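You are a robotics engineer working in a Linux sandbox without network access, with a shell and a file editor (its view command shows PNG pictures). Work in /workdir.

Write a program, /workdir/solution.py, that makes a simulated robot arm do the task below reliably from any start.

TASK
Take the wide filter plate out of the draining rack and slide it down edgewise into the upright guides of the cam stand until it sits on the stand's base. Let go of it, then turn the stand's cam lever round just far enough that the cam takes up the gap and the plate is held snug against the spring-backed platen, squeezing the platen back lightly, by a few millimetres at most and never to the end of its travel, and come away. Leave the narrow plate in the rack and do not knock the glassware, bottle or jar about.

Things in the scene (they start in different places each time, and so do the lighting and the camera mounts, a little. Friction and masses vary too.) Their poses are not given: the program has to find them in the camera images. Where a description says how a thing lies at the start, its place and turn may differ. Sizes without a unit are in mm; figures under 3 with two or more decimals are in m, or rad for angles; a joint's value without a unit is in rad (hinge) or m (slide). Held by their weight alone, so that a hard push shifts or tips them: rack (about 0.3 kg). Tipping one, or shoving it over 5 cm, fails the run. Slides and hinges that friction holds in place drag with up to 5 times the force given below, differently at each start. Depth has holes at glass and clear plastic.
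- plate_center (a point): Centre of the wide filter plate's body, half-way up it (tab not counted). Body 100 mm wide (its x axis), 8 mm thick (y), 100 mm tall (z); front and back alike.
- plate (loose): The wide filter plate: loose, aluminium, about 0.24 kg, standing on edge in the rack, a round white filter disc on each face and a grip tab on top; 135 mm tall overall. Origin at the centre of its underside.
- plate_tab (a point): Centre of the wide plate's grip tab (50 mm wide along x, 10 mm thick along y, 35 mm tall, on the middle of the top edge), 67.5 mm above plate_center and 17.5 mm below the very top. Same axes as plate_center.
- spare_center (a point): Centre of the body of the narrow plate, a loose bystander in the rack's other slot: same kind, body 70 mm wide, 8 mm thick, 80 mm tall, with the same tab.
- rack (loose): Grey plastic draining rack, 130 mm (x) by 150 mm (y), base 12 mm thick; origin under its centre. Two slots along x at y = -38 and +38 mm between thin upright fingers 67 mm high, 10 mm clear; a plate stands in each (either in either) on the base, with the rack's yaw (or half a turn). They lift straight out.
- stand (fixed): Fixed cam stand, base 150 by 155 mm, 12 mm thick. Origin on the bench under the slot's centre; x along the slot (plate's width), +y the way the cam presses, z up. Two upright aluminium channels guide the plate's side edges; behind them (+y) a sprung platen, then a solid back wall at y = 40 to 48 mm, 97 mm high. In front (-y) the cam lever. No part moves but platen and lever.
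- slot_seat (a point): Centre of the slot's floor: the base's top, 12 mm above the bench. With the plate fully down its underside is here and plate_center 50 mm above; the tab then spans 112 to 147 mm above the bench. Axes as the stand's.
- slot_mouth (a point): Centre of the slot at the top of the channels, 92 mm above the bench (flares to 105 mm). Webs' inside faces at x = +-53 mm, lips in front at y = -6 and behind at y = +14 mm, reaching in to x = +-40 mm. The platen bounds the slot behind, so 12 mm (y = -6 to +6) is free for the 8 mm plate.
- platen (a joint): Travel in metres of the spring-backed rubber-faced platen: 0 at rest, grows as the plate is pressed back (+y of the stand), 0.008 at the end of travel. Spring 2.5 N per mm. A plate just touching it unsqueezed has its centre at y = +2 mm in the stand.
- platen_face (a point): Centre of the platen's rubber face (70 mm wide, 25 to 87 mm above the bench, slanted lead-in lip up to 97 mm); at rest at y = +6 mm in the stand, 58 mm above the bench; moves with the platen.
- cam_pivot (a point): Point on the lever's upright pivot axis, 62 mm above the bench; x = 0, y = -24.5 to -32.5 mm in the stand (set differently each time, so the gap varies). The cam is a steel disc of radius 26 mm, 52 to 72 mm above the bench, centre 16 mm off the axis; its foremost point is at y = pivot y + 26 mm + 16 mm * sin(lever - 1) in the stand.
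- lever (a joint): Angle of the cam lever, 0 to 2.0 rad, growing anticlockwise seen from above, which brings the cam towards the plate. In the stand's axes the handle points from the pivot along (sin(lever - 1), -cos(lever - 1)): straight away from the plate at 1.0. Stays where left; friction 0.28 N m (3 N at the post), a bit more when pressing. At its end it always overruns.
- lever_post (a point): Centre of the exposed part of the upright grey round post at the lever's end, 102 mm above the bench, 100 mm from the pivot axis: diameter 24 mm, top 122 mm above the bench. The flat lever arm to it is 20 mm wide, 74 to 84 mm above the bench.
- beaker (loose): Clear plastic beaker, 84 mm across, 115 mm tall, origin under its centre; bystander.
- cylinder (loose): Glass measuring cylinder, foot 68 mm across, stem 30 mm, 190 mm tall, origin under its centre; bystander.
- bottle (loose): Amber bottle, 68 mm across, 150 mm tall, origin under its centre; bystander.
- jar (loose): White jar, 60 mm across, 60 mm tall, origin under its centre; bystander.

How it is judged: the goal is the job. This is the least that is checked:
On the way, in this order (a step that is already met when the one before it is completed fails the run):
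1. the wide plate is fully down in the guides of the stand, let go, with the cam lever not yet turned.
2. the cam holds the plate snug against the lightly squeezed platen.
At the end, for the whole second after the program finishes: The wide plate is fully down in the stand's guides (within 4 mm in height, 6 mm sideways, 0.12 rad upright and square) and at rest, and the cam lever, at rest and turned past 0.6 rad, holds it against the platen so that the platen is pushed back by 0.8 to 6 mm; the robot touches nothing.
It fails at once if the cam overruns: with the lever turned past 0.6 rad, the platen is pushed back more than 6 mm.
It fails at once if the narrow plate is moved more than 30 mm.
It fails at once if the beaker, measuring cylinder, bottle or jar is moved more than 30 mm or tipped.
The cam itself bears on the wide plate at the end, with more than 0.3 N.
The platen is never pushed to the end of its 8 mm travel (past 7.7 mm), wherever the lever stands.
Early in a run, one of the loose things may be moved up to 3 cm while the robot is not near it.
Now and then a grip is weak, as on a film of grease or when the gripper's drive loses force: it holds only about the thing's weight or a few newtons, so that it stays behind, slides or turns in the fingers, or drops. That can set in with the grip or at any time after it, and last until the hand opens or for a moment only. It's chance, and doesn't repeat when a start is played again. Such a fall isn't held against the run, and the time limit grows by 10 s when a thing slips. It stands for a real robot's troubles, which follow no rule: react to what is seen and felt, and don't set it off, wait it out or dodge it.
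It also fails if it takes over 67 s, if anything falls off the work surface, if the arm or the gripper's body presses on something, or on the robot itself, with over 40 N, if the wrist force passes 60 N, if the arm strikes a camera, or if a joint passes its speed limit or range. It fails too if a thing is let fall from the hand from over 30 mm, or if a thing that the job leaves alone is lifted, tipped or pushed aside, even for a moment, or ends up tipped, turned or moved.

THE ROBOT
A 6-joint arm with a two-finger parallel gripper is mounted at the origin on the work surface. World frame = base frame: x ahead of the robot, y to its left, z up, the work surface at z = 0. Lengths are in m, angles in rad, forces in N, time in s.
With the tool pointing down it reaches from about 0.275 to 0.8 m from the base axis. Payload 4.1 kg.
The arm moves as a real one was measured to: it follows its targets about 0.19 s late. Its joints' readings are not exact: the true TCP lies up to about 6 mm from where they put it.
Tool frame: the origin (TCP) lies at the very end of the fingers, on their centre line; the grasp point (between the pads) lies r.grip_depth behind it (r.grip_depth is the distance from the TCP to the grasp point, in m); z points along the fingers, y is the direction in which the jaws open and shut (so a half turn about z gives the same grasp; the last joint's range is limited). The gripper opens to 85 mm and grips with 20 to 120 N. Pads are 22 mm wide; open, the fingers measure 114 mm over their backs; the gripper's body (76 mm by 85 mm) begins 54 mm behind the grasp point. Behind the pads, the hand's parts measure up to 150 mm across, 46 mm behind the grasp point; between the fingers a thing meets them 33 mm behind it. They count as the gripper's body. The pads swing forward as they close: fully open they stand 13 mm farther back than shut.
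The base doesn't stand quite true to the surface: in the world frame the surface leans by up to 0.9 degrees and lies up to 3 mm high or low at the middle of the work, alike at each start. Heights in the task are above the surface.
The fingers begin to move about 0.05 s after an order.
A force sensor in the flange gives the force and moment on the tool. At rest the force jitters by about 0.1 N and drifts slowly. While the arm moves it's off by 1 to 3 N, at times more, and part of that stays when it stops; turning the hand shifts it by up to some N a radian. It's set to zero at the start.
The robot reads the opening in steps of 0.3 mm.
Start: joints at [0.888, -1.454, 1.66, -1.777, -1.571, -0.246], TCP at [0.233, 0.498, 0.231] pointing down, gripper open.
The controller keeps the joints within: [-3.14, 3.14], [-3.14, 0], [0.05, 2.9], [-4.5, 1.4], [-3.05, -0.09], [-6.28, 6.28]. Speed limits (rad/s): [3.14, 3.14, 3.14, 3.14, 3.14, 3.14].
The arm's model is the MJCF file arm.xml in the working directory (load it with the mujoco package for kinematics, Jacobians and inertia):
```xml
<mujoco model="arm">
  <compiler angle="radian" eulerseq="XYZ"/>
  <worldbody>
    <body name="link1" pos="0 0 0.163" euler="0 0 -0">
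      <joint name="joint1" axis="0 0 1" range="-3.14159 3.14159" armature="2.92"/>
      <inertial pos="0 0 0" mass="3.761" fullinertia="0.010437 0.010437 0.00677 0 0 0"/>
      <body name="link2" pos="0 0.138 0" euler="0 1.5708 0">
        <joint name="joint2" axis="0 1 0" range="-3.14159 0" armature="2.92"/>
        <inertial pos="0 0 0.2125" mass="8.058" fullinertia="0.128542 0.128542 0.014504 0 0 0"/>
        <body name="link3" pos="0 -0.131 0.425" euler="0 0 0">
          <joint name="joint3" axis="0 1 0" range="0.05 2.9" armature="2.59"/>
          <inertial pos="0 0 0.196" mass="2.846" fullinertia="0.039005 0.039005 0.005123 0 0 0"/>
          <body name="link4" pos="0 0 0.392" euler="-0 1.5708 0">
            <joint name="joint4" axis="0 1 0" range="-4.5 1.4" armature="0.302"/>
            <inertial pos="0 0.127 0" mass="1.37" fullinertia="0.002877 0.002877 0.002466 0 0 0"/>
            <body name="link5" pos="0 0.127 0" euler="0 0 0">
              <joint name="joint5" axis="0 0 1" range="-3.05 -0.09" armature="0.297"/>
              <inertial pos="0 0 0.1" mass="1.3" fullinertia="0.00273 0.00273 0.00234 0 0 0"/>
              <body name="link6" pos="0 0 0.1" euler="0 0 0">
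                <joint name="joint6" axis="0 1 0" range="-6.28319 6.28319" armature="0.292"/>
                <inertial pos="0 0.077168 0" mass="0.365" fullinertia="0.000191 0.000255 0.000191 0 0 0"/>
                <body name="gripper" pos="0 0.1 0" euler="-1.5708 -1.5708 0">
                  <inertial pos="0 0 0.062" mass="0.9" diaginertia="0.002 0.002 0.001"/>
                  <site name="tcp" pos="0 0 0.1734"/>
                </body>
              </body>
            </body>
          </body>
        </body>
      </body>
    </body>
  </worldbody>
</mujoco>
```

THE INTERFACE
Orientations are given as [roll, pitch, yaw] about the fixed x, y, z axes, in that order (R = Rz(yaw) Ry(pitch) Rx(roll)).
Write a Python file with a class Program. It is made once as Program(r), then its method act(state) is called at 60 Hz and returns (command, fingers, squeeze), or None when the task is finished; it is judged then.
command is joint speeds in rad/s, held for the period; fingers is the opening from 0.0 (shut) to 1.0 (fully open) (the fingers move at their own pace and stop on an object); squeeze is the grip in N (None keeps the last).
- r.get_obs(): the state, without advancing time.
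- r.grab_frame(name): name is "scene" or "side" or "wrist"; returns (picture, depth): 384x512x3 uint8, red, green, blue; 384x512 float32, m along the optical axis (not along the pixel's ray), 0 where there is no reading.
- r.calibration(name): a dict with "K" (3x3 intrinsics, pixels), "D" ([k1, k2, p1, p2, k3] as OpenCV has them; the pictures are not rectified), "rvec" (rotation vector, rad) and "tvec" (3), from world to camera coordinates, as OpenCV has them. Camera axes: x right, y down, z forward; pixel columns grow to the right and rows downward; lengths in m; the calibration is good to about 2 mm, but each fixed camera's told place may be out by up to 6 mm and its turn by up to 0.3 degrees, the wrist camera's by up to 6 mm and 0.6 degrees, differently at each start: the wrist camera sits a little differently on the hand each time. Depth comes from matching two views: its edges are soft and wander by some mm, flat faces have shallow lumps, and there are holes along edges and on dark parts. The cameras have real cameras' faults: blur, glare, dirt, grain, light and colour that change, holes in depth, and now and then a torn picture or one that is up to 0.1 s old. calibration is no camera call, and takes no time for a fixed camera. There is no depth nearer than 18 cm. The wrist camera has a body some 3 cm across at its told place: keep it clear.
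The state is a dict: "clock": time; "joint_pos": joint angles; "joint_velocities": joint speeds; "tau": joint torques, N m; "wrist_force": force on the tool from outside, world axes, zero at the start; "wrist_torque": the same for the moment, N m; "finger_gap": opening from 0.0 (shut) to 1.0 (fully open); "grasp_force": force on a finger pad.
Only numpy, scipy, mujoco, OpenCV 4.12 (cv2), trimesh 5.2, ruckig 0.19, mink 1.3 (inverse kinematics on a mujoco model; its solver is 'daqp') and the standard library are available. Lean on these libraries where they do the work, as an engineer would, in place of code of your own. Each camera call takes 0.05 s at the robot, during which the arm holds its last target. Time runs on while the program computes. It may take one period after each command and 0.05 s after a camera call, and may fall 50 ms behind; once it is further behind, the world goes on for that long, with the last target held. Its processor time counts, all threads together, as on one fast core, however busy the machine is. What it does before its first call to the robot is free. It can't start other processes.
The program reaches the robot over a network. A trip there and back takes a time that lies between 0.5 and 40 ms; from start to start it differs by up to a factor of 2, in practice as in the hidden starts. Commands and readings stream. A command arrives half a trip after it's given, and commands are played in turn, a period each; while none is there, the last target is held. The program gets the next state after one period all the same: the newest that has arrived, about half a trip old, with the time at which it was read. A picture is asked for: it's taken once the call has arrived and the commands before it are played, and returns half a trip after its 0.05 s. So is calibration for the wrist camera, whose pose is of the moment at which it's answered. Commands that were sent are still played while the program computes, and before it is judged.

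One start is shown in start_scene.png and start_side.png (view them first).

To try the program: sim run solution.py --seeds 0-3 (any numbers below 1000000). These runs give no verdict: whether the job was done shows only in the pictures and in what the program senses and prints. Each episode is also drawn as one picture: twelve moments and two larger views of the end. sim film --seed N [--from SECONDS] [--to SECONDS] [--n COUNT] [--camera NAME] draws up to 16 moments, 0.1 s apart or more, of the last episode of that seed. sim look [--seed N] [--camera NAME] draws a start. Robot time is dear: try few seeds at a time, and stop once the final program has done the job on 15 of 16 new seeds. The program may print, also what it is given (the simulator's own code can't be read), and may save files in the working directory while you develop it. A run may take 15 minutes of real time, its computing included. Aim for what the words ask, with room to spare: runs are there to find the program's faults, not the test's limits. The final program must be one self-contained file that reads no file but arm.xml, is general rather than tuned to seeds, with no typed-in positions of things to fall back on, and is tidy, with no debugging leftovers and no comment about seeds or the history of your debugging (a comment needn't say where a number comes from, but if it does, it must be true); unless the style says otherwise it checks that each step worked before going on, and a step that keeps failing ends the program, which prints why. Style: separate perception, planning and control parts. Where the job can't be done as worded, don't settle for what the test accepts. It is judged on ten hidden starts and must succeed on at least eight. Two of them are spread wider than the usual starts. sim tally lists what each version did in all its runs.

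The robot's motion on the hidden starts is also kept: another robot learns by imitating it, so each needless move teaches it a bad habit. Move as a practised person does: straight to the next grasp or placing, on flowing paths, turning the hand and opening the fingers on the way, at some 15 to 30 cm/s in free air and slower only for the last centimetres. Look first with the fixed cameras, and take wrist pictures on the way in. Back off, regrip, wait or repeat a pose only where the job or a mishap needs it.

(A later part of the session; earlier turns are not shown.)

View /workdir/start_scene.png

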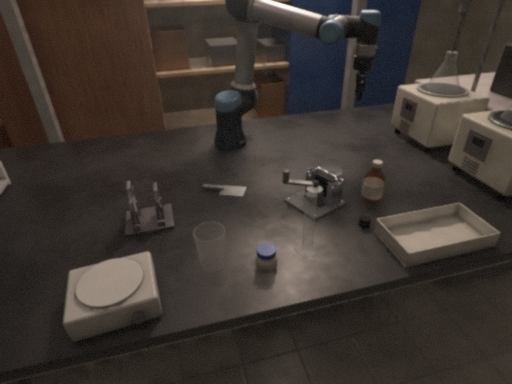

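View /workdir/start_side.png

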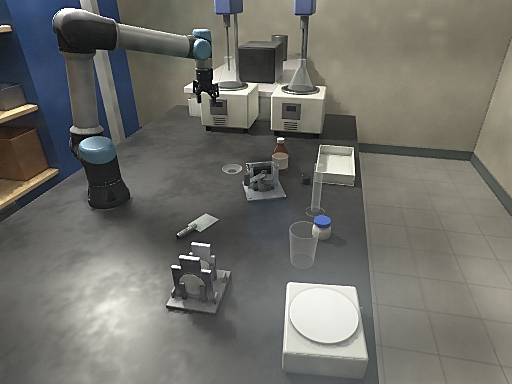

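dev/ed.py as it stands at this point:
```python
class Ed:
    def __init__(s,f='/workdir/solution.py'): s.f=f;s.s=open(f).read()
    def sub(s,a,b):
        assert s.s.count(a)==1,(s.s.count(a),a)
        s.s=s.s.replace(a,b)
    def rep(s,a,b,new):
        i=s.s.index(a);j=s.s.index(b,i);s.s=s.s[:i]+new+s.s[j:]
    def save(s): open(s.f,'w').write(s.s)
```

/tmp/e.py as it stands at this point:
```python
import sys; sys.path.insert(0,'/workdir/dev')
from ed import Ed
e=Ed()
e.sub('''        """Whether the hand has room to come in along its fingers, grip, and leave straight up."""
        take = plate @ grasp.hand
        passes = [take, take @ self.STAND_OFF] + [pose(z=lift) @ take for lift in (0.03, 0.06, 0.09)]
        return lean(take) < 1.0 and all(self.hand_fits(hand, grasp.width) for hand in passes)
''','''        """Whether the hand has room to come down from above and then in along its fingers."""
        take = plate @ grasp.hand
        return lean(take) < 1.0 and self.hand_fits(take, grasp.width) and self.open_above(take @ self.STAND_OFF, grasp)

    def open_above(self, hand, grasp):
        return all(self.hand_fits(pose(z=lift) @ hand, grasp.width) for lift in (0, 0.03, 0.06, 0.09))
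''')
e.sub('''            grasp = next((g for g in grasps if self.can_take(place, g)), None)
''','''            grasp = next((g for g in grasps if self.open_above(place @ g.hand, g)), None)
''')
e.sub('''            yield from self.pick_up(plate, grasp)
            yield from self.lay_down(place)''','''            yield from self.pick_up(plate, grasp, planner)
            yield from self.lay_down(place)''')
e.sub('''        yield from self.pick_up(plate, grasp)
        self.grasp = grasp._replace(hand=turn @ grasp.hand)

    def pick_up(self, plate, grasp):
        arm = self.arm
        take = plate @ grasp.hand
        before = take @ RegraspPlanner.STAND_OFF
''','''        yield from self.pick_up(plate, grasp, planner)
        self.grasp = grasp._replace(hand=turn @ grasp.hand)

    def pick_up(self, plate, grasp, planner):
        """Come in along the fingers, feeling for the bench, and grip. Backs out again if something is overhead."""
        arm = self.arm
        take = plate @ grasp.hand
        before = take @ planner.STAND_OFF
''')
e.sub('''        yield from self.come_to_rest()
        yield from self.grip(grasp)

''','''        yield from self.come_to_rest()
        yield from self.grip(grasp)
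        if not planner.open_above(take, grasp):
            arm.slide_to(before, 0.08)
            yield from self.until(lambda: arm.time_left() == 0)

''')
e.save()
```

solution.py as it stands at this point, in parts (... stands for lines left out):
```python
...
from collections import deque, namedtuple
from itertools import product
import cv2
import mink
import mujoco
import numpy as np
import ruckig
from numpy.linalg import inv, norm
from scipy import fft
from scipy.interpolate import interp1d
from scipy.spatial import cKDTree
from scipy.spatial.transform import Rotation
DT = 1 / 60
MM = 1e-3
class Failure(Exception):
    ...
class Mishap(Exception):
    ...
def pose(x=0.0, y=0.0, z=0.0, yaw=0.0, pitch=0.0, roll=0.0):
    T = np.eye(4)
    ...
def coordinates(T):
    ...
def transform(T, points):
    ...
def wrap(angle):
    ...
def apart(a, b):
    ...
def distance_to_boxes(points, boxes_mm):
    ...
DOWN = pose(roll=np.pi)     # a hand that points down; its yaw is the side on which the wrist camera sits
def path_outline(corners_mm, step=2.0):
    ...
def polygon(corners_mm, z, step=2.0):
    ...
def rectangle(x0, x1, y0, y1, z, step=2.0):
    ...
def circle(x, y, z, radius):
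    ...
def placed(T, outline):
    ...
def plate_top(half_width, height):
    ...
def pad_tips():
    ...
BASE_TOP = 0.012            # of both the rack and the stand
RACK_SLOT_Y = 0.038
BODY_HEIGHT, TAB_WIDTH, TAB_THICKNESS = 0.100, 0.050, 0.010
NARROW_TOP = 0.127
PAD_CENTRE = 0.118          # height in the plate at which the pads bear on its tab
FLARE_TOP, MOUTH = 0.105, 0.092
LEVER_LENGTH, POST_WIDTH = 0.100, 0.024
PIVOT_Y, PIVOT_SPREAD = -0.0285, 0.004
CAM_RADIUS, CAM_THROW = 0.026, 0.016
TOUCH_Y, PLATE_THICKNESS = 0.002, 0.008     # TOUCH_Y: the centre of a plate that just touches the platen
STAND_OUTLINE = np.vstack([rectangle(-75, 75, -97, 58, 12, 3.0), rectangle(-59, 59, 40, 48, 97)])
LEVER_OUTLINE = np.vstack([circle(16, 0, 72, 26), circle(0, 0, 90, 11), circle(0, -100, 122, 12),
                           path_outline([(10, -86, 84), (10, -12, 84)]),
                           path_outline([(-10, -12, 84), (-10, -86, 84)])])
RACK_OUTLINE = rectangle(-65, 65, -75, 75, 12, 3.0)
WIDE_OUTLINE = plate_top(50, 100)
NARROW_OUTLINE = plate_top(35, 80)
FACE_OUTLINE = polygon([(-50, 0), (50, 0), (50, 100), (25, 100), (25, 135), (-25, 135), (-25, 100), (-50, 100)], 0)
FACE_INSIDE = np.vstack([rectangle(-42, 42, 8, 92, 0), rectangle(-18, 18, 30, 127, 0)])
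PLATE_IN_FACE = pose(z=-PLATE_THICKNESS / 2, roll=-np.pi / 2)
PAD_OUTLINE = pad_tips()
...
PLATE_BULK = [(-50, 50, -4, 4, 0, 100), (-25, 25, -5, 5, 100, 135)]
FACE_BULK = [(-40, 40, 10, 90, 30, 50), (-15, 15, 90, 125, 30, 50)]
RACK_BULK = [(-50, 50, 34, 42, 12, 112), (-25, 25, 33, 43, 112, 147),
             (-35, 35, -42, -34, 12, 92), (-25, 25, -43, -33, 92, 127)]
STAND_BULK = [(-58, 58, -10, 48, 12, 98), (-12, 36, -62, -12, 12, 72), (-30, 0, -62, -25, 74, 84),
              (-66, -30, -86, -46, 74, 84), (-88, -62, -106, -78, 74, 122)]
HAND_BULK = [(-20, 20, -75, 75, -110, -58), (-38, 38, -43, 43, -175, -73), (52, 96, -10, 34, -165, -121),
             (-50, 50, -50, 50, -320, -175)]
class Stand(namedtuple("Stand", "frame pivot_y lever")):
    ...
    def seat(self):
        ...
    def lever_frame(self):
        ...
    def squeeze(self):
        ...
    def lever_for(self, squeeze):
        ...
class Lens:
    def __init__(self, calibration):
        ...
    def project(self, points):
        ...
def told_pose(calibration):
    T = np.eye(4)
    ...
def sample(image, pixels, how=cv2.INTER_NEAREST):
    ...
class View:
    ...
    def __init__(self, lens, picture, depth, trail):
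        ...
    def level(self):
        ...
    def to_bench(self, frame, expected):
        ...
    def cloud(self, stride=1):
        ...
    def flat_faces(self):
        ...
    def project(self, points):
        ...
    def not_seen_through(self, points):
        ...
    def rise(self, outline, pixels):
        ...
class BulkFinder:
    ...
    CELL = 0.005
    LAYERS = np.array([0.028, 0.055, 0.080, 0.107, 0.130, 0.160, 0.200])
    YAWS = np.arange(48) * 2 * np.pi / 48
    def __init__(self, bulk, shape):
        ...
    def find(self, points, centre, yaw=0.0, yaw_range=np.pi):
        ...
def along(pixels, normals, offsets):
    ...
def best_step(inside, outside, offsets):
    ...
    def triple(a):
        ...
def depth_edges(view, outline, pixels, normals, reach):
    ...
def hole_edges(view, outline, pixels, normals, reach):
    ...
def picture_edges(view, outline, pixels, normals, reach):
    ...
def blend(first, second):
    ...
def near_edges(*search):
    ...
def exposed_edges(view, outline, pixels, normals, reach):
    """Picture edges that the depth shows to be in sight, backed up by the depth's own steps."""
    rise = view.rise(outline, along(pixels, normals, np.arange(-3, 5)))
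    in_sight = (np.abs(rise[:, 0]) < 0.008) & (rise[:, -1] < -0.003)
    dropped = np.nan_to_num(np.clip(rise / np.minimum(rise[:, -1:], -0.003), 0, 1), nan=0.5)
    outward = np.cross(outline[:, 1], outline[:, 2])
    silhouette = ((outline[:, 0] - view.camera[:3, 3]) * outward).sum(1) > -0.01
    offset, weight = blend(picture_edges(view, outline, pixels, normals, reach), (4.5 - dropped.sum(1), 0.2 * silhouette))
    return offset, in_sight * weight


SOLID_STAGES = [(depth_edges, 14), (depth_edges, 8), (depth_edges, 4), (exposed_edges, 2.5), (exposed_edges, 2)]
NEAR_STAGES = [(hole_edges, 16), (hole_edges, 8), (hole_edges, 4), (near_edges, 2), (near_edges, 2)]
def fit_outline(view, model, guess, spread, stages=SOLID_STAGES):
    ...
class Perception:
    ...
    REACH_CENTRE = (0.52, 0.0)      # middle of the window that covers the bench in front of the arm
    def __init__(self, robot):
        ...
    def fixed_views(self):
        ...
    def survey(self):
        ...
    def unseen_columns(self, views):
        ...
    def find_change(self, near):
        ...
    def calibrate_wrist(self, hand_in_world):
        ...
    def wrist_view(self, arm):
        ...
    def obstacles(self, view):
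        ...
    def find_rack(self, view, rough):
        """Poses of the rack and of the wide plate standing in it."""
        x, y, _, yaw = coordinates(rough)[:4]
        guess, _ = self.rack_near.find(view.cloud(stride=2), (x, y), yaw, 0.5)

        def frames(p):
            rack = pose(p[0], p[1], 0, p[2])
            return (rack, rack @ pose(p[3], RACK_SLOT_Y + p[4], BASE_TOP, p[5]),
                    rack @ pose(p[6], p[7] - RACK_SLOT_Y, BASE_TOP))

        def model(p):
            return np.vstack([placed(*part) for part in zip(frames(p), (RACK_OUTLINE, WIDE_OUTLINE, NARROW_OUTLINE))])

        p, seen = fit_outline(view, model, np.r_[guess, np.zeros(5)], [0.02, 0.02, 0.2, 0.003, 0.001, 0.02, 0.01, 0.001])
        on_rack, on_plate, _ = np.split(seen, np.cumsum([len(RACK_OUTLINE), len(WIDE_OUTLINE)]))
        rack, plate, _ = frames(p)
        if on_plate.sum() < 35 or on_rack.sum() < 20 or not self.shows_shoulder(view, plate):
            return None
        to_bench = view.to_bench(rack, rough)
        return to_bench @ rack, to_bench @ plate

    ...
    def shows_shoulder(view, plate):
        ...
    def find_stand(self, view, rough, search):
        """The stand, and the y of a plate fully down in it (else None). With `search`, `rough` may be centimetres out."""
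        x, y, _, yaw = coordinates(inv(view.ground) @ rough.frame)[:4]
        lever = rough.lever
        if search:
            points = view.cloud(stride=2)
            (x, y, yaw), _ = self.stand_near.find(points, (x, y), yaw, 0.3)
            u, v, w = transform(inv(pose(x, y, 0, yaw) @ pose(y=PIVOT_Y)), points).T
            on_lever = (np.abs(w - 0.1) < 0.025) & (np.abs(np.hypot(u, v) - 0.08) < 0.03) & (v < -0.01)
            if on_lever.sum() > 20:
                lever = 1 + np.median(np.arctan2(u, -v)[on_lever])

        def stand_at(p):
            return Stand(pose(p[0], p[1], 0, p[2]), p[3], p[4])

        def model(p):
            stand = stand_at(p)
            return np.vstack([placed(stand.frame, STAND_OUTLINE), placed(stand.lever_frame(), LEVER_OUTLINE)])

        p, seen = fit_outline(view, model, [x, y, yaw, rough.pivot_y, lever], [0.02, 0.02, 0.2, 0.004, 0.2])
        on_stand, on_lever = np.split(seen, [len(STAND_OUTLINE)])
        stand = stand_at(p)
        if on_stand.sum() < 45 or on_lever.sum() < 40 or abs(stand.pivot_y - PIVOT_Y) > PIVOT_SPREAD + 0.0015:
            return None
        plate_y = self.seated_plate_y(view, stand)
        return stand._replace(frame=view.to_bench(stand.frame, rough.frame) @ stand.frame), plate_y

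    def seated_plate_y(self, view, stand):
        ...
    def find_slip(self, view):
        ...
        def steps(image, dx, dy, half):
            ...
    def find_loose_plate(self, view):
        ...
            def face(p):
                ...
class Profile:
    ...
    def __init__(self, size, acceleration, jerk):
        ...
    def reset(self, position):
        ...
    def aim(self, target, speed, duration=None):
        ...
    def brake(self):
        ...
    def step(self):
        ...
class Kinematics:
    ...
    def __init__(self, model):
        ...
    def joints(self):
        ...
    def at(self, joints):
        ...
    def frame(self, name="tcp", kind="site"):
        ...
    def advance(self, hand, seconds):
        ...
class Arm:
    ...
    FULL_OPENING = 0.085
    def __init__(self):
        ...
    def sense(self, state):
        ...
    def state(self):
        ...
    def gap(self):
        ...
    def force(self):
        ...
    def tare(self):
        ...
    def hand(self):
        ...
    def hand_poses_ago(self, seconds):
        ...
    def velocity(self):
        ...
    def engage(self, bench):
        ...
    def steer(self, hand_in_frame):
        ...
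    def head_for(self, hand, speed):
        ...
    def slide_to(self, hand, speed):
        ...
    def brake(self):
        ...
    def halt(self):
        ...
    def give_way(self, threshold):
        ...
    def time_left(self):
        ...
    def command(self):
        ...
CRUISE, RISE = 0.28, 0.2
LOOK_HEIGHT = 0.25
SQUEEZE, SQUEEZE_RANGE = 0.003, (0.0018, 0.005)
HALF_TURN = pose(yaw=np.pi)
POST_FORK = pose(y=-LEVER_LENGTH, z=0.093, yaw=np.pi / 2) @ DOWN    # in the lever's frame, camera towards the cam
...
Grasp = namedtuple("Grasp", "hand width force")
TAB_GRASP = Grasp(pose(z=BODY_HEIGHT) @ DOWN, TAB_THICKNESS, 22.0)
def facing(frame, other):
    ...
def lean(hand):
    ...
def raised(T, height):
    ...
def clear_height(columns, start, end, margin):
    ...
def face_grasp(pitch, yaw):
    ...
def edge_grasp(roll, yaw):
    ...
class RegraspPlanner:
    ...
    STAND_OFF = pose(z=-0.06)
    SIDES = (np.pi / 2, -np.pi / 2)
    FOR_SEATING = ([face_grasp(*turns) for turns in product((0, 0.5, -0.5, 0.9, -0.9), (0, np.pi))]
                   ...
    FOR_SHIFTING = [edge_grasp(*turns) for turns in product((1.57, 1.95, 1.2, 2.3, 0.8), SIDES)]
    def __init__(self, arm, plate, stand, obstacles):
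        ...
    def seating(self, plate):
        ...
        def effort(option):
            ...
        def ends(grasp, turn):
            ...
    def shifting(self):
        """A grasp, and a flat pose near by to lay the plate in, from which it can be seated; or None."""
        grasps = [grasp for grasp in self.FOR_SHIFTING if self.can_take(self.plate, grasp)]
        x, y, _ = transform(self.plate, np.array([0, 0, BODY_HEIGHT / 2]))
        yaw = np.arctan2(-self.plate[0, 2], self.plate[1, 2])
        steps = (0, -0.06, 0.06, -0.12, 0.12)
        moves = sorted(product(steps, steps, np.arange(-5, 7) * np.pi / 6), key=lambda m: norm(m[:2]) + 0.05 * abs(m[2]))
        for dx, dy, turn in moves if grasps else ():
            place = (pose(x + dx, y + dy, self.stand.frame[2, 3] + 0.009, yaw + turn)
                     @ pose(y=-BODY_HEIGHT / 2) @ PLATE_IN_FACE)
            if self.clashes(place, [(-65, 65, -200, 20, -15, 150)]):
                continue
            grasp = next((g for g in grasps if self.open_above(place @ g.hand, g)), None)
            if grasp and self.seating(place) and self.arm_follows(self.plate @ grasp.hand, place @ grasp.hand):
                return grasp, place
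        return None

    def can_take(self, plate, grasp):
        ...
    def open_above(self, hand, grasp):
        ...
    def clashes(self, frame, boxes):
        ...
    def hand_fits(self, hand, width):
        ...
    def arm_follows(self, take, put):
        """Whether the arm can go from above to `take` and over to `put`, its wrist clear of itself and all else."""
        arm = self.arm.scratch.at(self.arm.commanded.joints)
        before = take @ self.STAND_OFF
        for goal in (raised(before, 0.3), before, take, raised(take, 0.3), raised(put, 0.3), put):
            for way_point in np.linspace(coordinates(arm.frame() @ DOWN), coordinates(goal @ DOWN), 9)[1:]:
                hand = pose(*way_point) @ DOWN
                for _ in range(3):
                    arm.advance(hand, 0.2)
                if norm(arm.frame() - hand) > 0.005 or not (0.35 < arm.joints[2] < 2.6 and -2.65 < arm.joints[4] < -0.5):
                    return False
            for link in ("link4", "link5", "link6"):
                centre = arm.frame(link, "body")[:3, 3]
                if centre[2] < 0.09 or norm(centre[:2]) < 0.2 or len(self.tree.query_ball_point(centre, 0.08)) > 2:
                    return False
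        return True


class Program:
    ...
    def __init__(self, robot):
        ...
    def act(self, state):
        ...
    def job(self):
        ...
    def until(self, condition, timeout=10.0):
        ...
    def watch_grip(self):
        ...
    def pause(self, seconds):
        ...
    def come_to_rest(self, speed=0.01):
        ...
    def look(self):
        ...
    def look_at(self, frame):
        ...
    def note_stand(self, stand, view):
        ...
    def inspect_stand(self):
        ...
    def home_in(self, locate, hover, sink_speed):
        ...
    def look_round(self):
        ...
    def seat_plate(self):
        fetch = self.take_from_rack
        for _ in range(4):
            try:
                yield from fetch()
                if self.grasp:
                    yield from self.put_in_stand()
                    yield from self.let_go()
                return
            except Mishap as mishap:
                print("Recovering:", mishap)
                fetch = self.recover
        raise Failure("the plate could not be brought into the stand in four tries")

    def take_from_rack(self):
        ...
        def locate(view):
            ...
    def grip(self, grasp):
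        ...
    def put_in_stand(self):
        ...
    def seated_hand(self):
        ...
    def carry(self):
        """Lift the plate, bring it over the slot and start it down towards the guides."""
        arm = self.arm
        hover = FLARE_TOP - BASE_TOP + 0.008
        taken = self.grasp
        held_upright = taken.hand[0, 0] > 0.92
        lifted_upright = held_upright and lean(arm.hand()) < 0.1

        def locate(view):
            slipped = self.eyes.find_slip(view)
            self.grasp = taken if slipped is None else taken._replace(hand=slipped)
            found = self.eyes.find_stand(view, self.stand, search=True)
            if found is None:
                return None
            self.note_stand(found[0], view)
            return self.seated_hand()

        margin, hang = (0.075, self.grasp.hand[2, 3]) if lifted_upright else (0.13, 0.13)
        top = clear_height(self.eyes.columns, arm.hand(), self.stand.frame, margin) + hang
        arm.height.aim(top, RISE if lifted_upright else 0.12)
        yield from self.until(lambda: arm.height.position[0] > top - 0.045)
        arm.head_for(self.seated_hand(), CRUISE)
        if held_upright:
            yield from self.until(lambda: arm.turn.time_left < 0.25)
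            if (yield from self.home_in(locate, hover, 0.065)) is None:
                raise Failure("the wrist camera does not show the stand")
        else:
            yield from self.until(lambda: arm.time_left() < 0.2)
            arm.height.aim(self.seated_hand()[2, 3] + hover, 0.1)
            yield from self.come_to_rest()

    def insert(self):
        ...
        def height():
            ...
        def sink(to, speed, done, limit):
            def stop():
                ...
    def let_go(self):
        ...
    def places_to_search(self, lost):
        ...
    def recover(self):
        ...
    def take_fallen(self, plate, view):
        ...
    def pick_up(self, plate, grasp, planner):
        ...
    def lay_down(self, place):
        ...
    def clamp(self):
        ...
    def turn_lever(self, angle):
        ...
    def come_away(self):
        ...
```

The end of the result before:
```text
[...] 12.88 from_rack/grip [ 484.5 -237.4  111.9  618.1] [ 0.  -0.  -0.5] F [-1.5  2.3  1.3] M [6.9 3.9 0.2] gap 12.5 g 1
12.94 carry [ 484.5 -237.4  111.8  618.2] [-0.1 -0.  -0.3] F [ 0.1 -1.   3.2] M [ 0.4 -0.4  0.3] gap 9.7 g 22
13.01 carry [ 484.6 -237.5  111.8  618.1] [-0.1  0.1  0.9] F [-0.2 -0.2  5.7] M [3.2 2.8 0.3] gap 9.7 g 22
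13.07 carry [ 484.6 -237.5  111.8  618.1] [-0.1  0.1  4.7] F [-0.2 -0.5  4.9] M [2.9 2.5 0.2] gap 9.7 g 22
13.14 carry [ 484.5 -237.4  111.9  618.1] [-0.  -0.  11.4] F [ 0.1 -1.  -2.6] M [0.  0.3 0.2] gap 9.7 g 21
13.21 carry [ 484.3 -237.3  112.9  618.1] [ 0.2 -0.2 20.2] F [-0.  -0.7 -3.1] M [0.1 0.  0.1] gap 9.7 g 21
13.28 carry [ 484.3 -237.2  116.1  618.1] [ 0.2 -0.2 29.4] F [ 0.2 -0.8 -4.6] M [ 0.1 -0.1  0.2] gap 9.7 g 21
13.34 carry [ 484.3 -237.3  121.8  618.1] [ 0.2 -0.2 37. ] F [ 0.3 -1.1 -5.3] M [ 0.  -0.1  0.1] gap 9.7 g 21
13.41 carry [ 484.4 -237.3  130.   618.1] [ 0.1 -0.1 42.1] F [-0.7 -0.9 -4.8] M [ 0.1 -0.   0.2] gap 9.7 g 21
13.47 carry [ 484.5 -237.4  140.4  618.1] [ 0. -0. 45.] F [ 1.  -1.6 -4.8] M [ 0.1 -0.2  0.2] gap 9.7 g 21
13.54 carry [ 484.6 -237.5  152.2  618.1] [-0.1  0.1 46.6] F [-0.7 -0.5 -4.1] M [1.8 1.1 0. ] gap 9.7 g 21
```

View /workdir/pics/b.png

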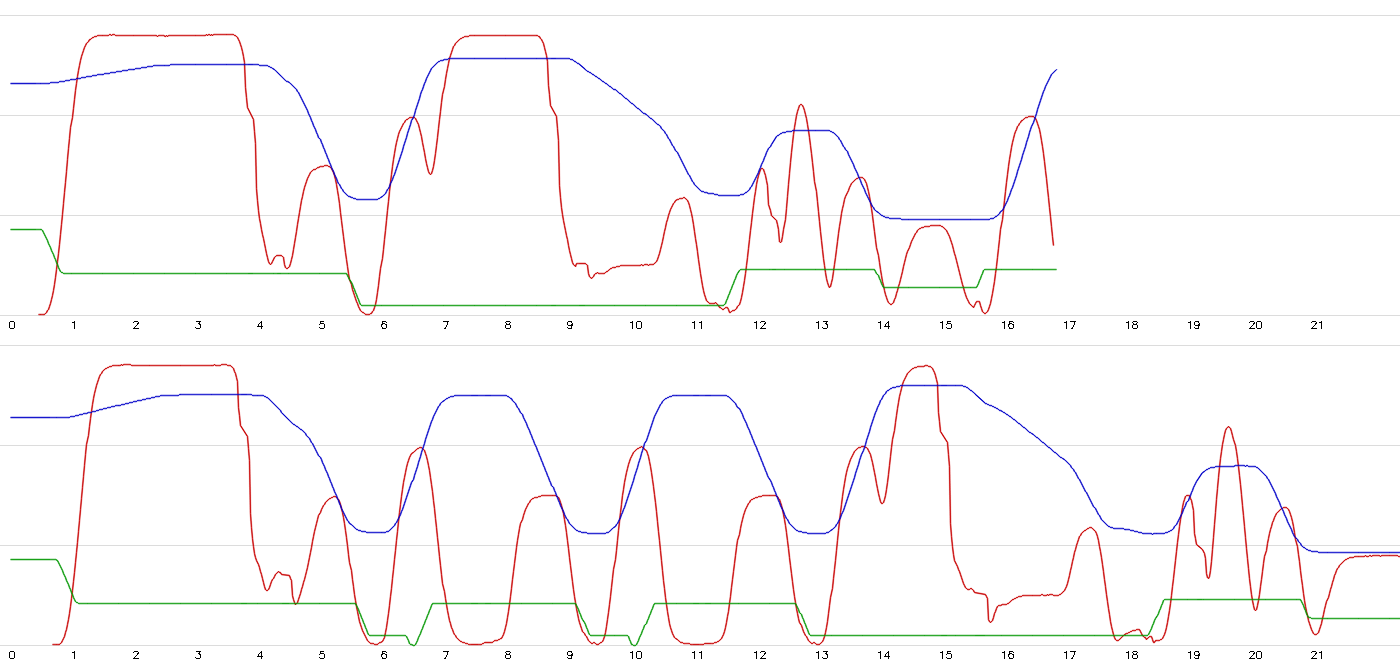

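```bash
cd /workdir && cat > /tmp/e.py <<'E'
import sys; sys.path.insert(0,'/workdir/dev')
from ed import Ed
e=Ed()
e.sub('''    offset, weight = blend(picture_edges(view, outline, pixels, normals, reach), (4.5 - dropped.sum(1), 0.2 * silhouette))
''','''    in_depth = 4.5 - dropped.sum(1), 0.2 * silhouette
    offset, weight = blend(picture_edges(view, outline, pixels, normals, reach), in_depth)
''')
e.sub('''        p, seen = fit_outline(view, model, np.r_[guess, np.zeros(5)], [0.02, 0.02, 0.2, 0.003, 0.001, 0.02, 0.01, 0.001])
''','''        p, seen = fit_outline(view, model, np.r_[guess, np.zeros(5)],
                              [0.02, 0.02, 0.2, 0.003, 0.001, 0.02, 0.01, 0.001])
''')
e.sub('''        """The stand, and the y of a plate fully down in it (else None). With `search`, `rough` may be centimetres out."""
''','''        """The stand, and the y of a plate fully down in it (else None). With `search`, `rough` may be far out."""
''')
e.sub('''        moves = sorted(product(steps, steps, np.arange(-5, 7) * np.pi / 6), key=lambda m: norm(m[:2]) + 0.05 * abs(m[2]))
''','''        moves = sorted(product(steps, steps, np.arange(-5, 7) * np.pi / 6),
                       key=lambda move: norm(move[:2]) + 0.05 * abs(move[2]))
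''')
e.sub('''                if norm(arm.frame() - hand) > 0.005 or not (0.35 < arm.joints[2] < 2.6 and -2.65 < arm.joints[4] < -0.5):
''','''                unfolded = 0.35 < arm.joints[2] < 2.6 and -2.65 < arm.joints[4] < -0.5
                if norm(arm.frame() - hand) > 0.005 or not unfolded:
''')
e.sub('''        for _ in range(4):
            try:''','''        for _ in range(6):
            try:''')
e.sub('in four tries','in six tries')
e.sub('(0.075, self.grasp.hand[2, 3])','(0.085, self.grasp.hand[2, 3])')
e.save()
E
python /tmp/e.py && awk 'length>120{print NR}' solution.py; cp solution.py dev/v3_solution.py; sim run solution.py --seeds 100-103 2>&1 | tail -30
```

```text
seed 100: ran (18.47 s, 0.2 s of it while the program computed)
  peaks (forces smoothed over 0.04 s; joint_speed as a share of its limit): {'wrist_N': 14.61, 'joint_speed': 0.49}
  printed:
    Done: the plate is clamped, the platen pushed back by about 2.9 mm.
seed 101: ran (19.44 s, 0.22 s of it while the program computed)
  peaks (forces smoothed over 0.04 s; joint_speed as a share of its limit): {'wrist_N': 14.76, 'joint_speed': 0.44}
  printed:
    Done: the plate is clamped, the platen pushed back by about 3.0 mm.
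seed 102: ran (19.49 s, 0.17 s of it while the program computed)
  peaks (forces smoothed over 0.04 s; joint_speed as a share of its limit): {'wrist_N': 13.56, 'joint_speed': 0.42}
  printed:
    Done: the plate is clamped, the platen pushed back by about 3.1 mm.
seed 103: ran (18.05 s, 0.17 s of it while the program computed)
  peaks (forces smoothed over 0.04 s; joint_speed as a share of its limit): {'wrist_N': 17.86, 'joint_speed': 0.44}
  printed:
    Done: the plate is clamped, the platen pushed back by about 2.8 mm.
seed 100 drawn, picture: /workdir/pics/film_51_100.png
seed 101 drawn, picture: /workdir/pics/film_51_101.png
seed 102 drawn, picture: /workdir/pics/film_51_102.png
seed 103 drawn, picture: /workdir/pics/film_51_103.png
4 run
```

View /workdir/pics/film_51_100.png

View /workdir/pics/film_51_103.png

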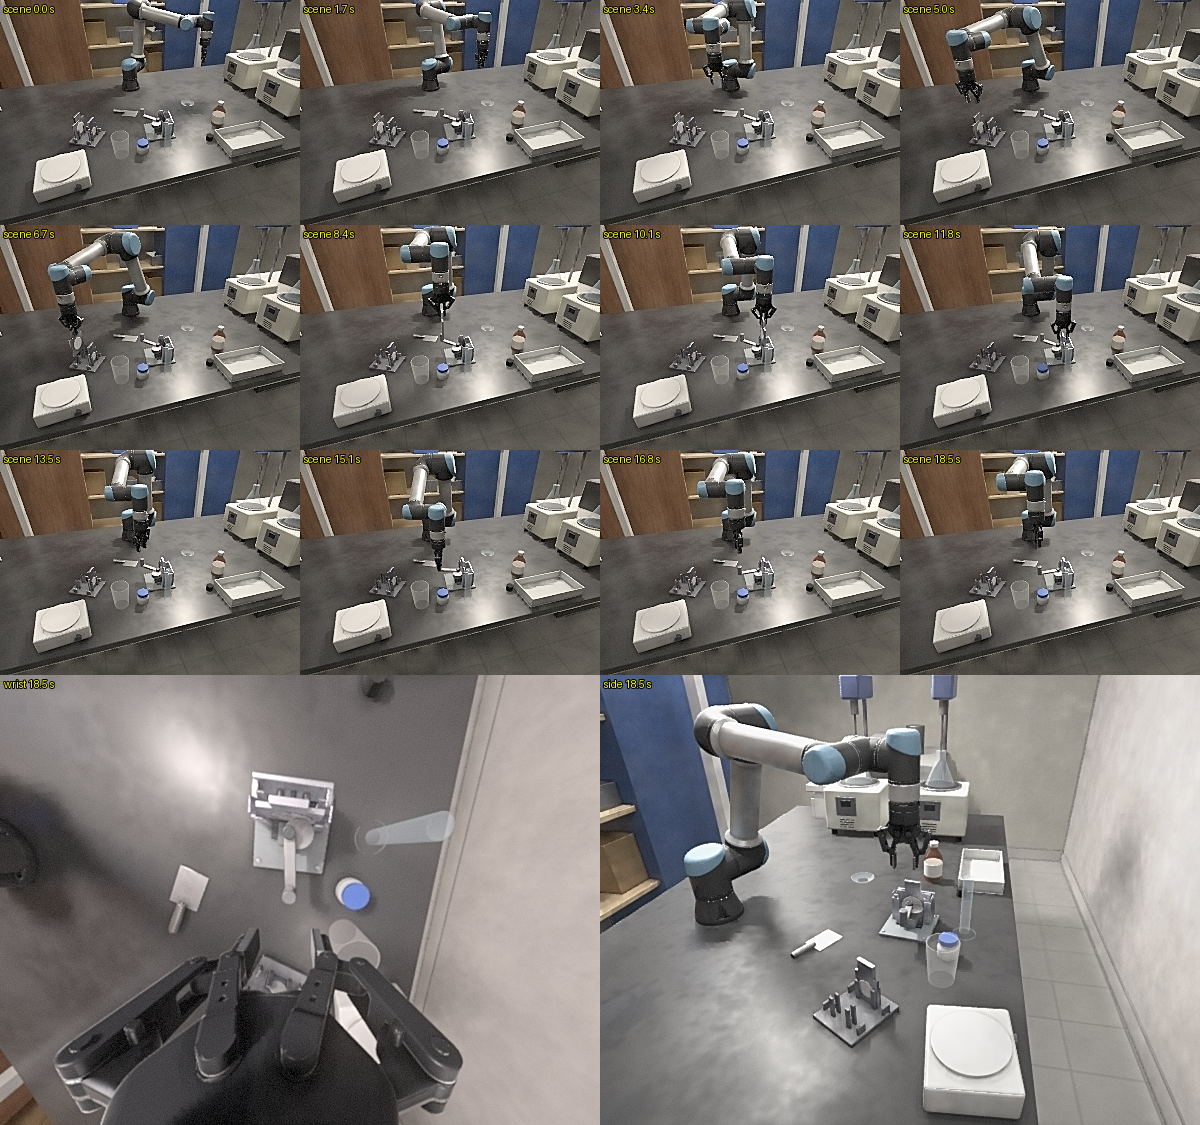

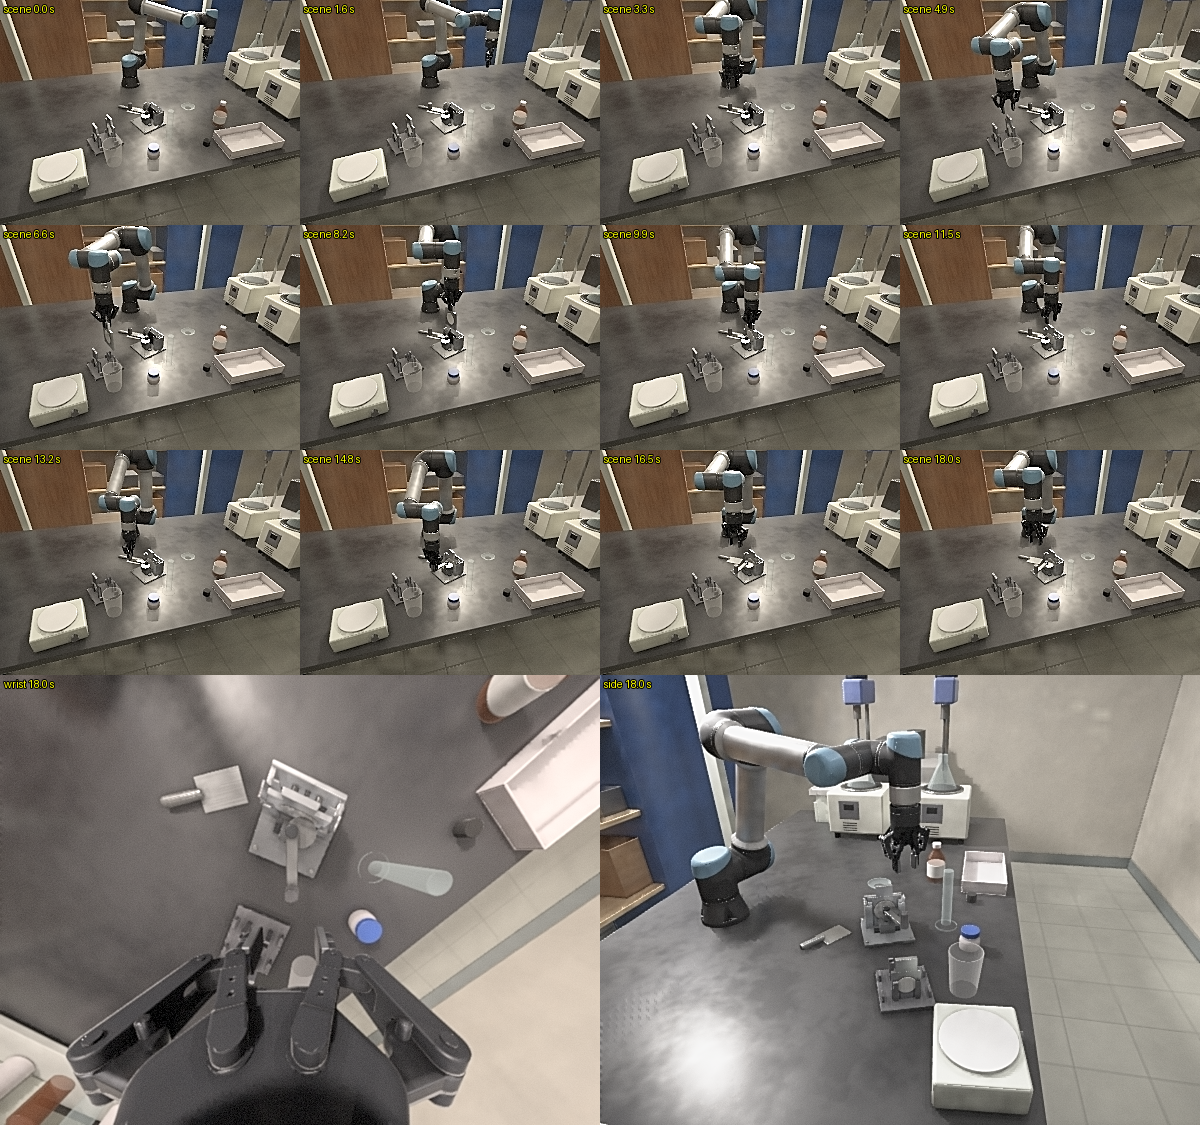

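```bash
cd /workdir && sim run solution.py --seeds 104-109 2>&1 | grep -v drawn
```

```text
seed 104: ran (17.92 s, 0.23 s of it while the program computed)
  peaks (forces smoothed over 0.04 s; joint_speed as a share of its limit): {'wrist_N': 14.15, 'joint_speed': 0.42}
  printed:
    Done: the plate is clamped, the platen pushed back by about 3.1 mm.
seed 105: ran (19.39 s, 0.4 s of it while the program computed)
  peaks (forces smoothed over 0.04 s; joint_speed as a share of its limit): {'wrist_N': 14.55, 'joint_speed': 0.46}
  printed:
    Done: the plate is clamped, the platen pushed back by about 3.2 mm.
seed 106: ran (18.0 s, 0.17 s of it while the program computed)
  peaks (forces smoothed over 0.04 s; joint_speed as a share of its limit): {'wrist_N': 13.84, 'joint_speed': 0.45}
  printed:
    Done: the plate is clamped, the platen pushed back by about 3.1 mm.
seed 107: ran (18.66 s, 0.16 s of it while the program computed)
  peaks (forces smoothed over 0.04 s; joint_speed as a share of its limit): {'wrist_N': 13.74, 'joint_speed': 0.5}
  printed:
    Done: the plate is clamped, the platen pushed back by about 3.2 mm.
seed 108: ran (18.62 s, 0.17 s of it while the program computed)
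  peaks (forces smoothed over 0.04 s; joint_speed as a share of its limit): {'wrist_N': 14.3, 'joint_speed': 0.46}
  printed:
    Done: the plate is clamped, the platen pushed back by about 2.9 mm.
seed 109: ran (19.11 s, 0.1 s of it while the program computed)
  peaks (forces smoothed over 0.04 s; joint_speed as a share of its limit): {'wrist_N': 11.16, 'joint_speed': 0.39}
  printed:
    Done: the plate is clamped, the platen pushed back by about 2.9 mm.
6 run
```

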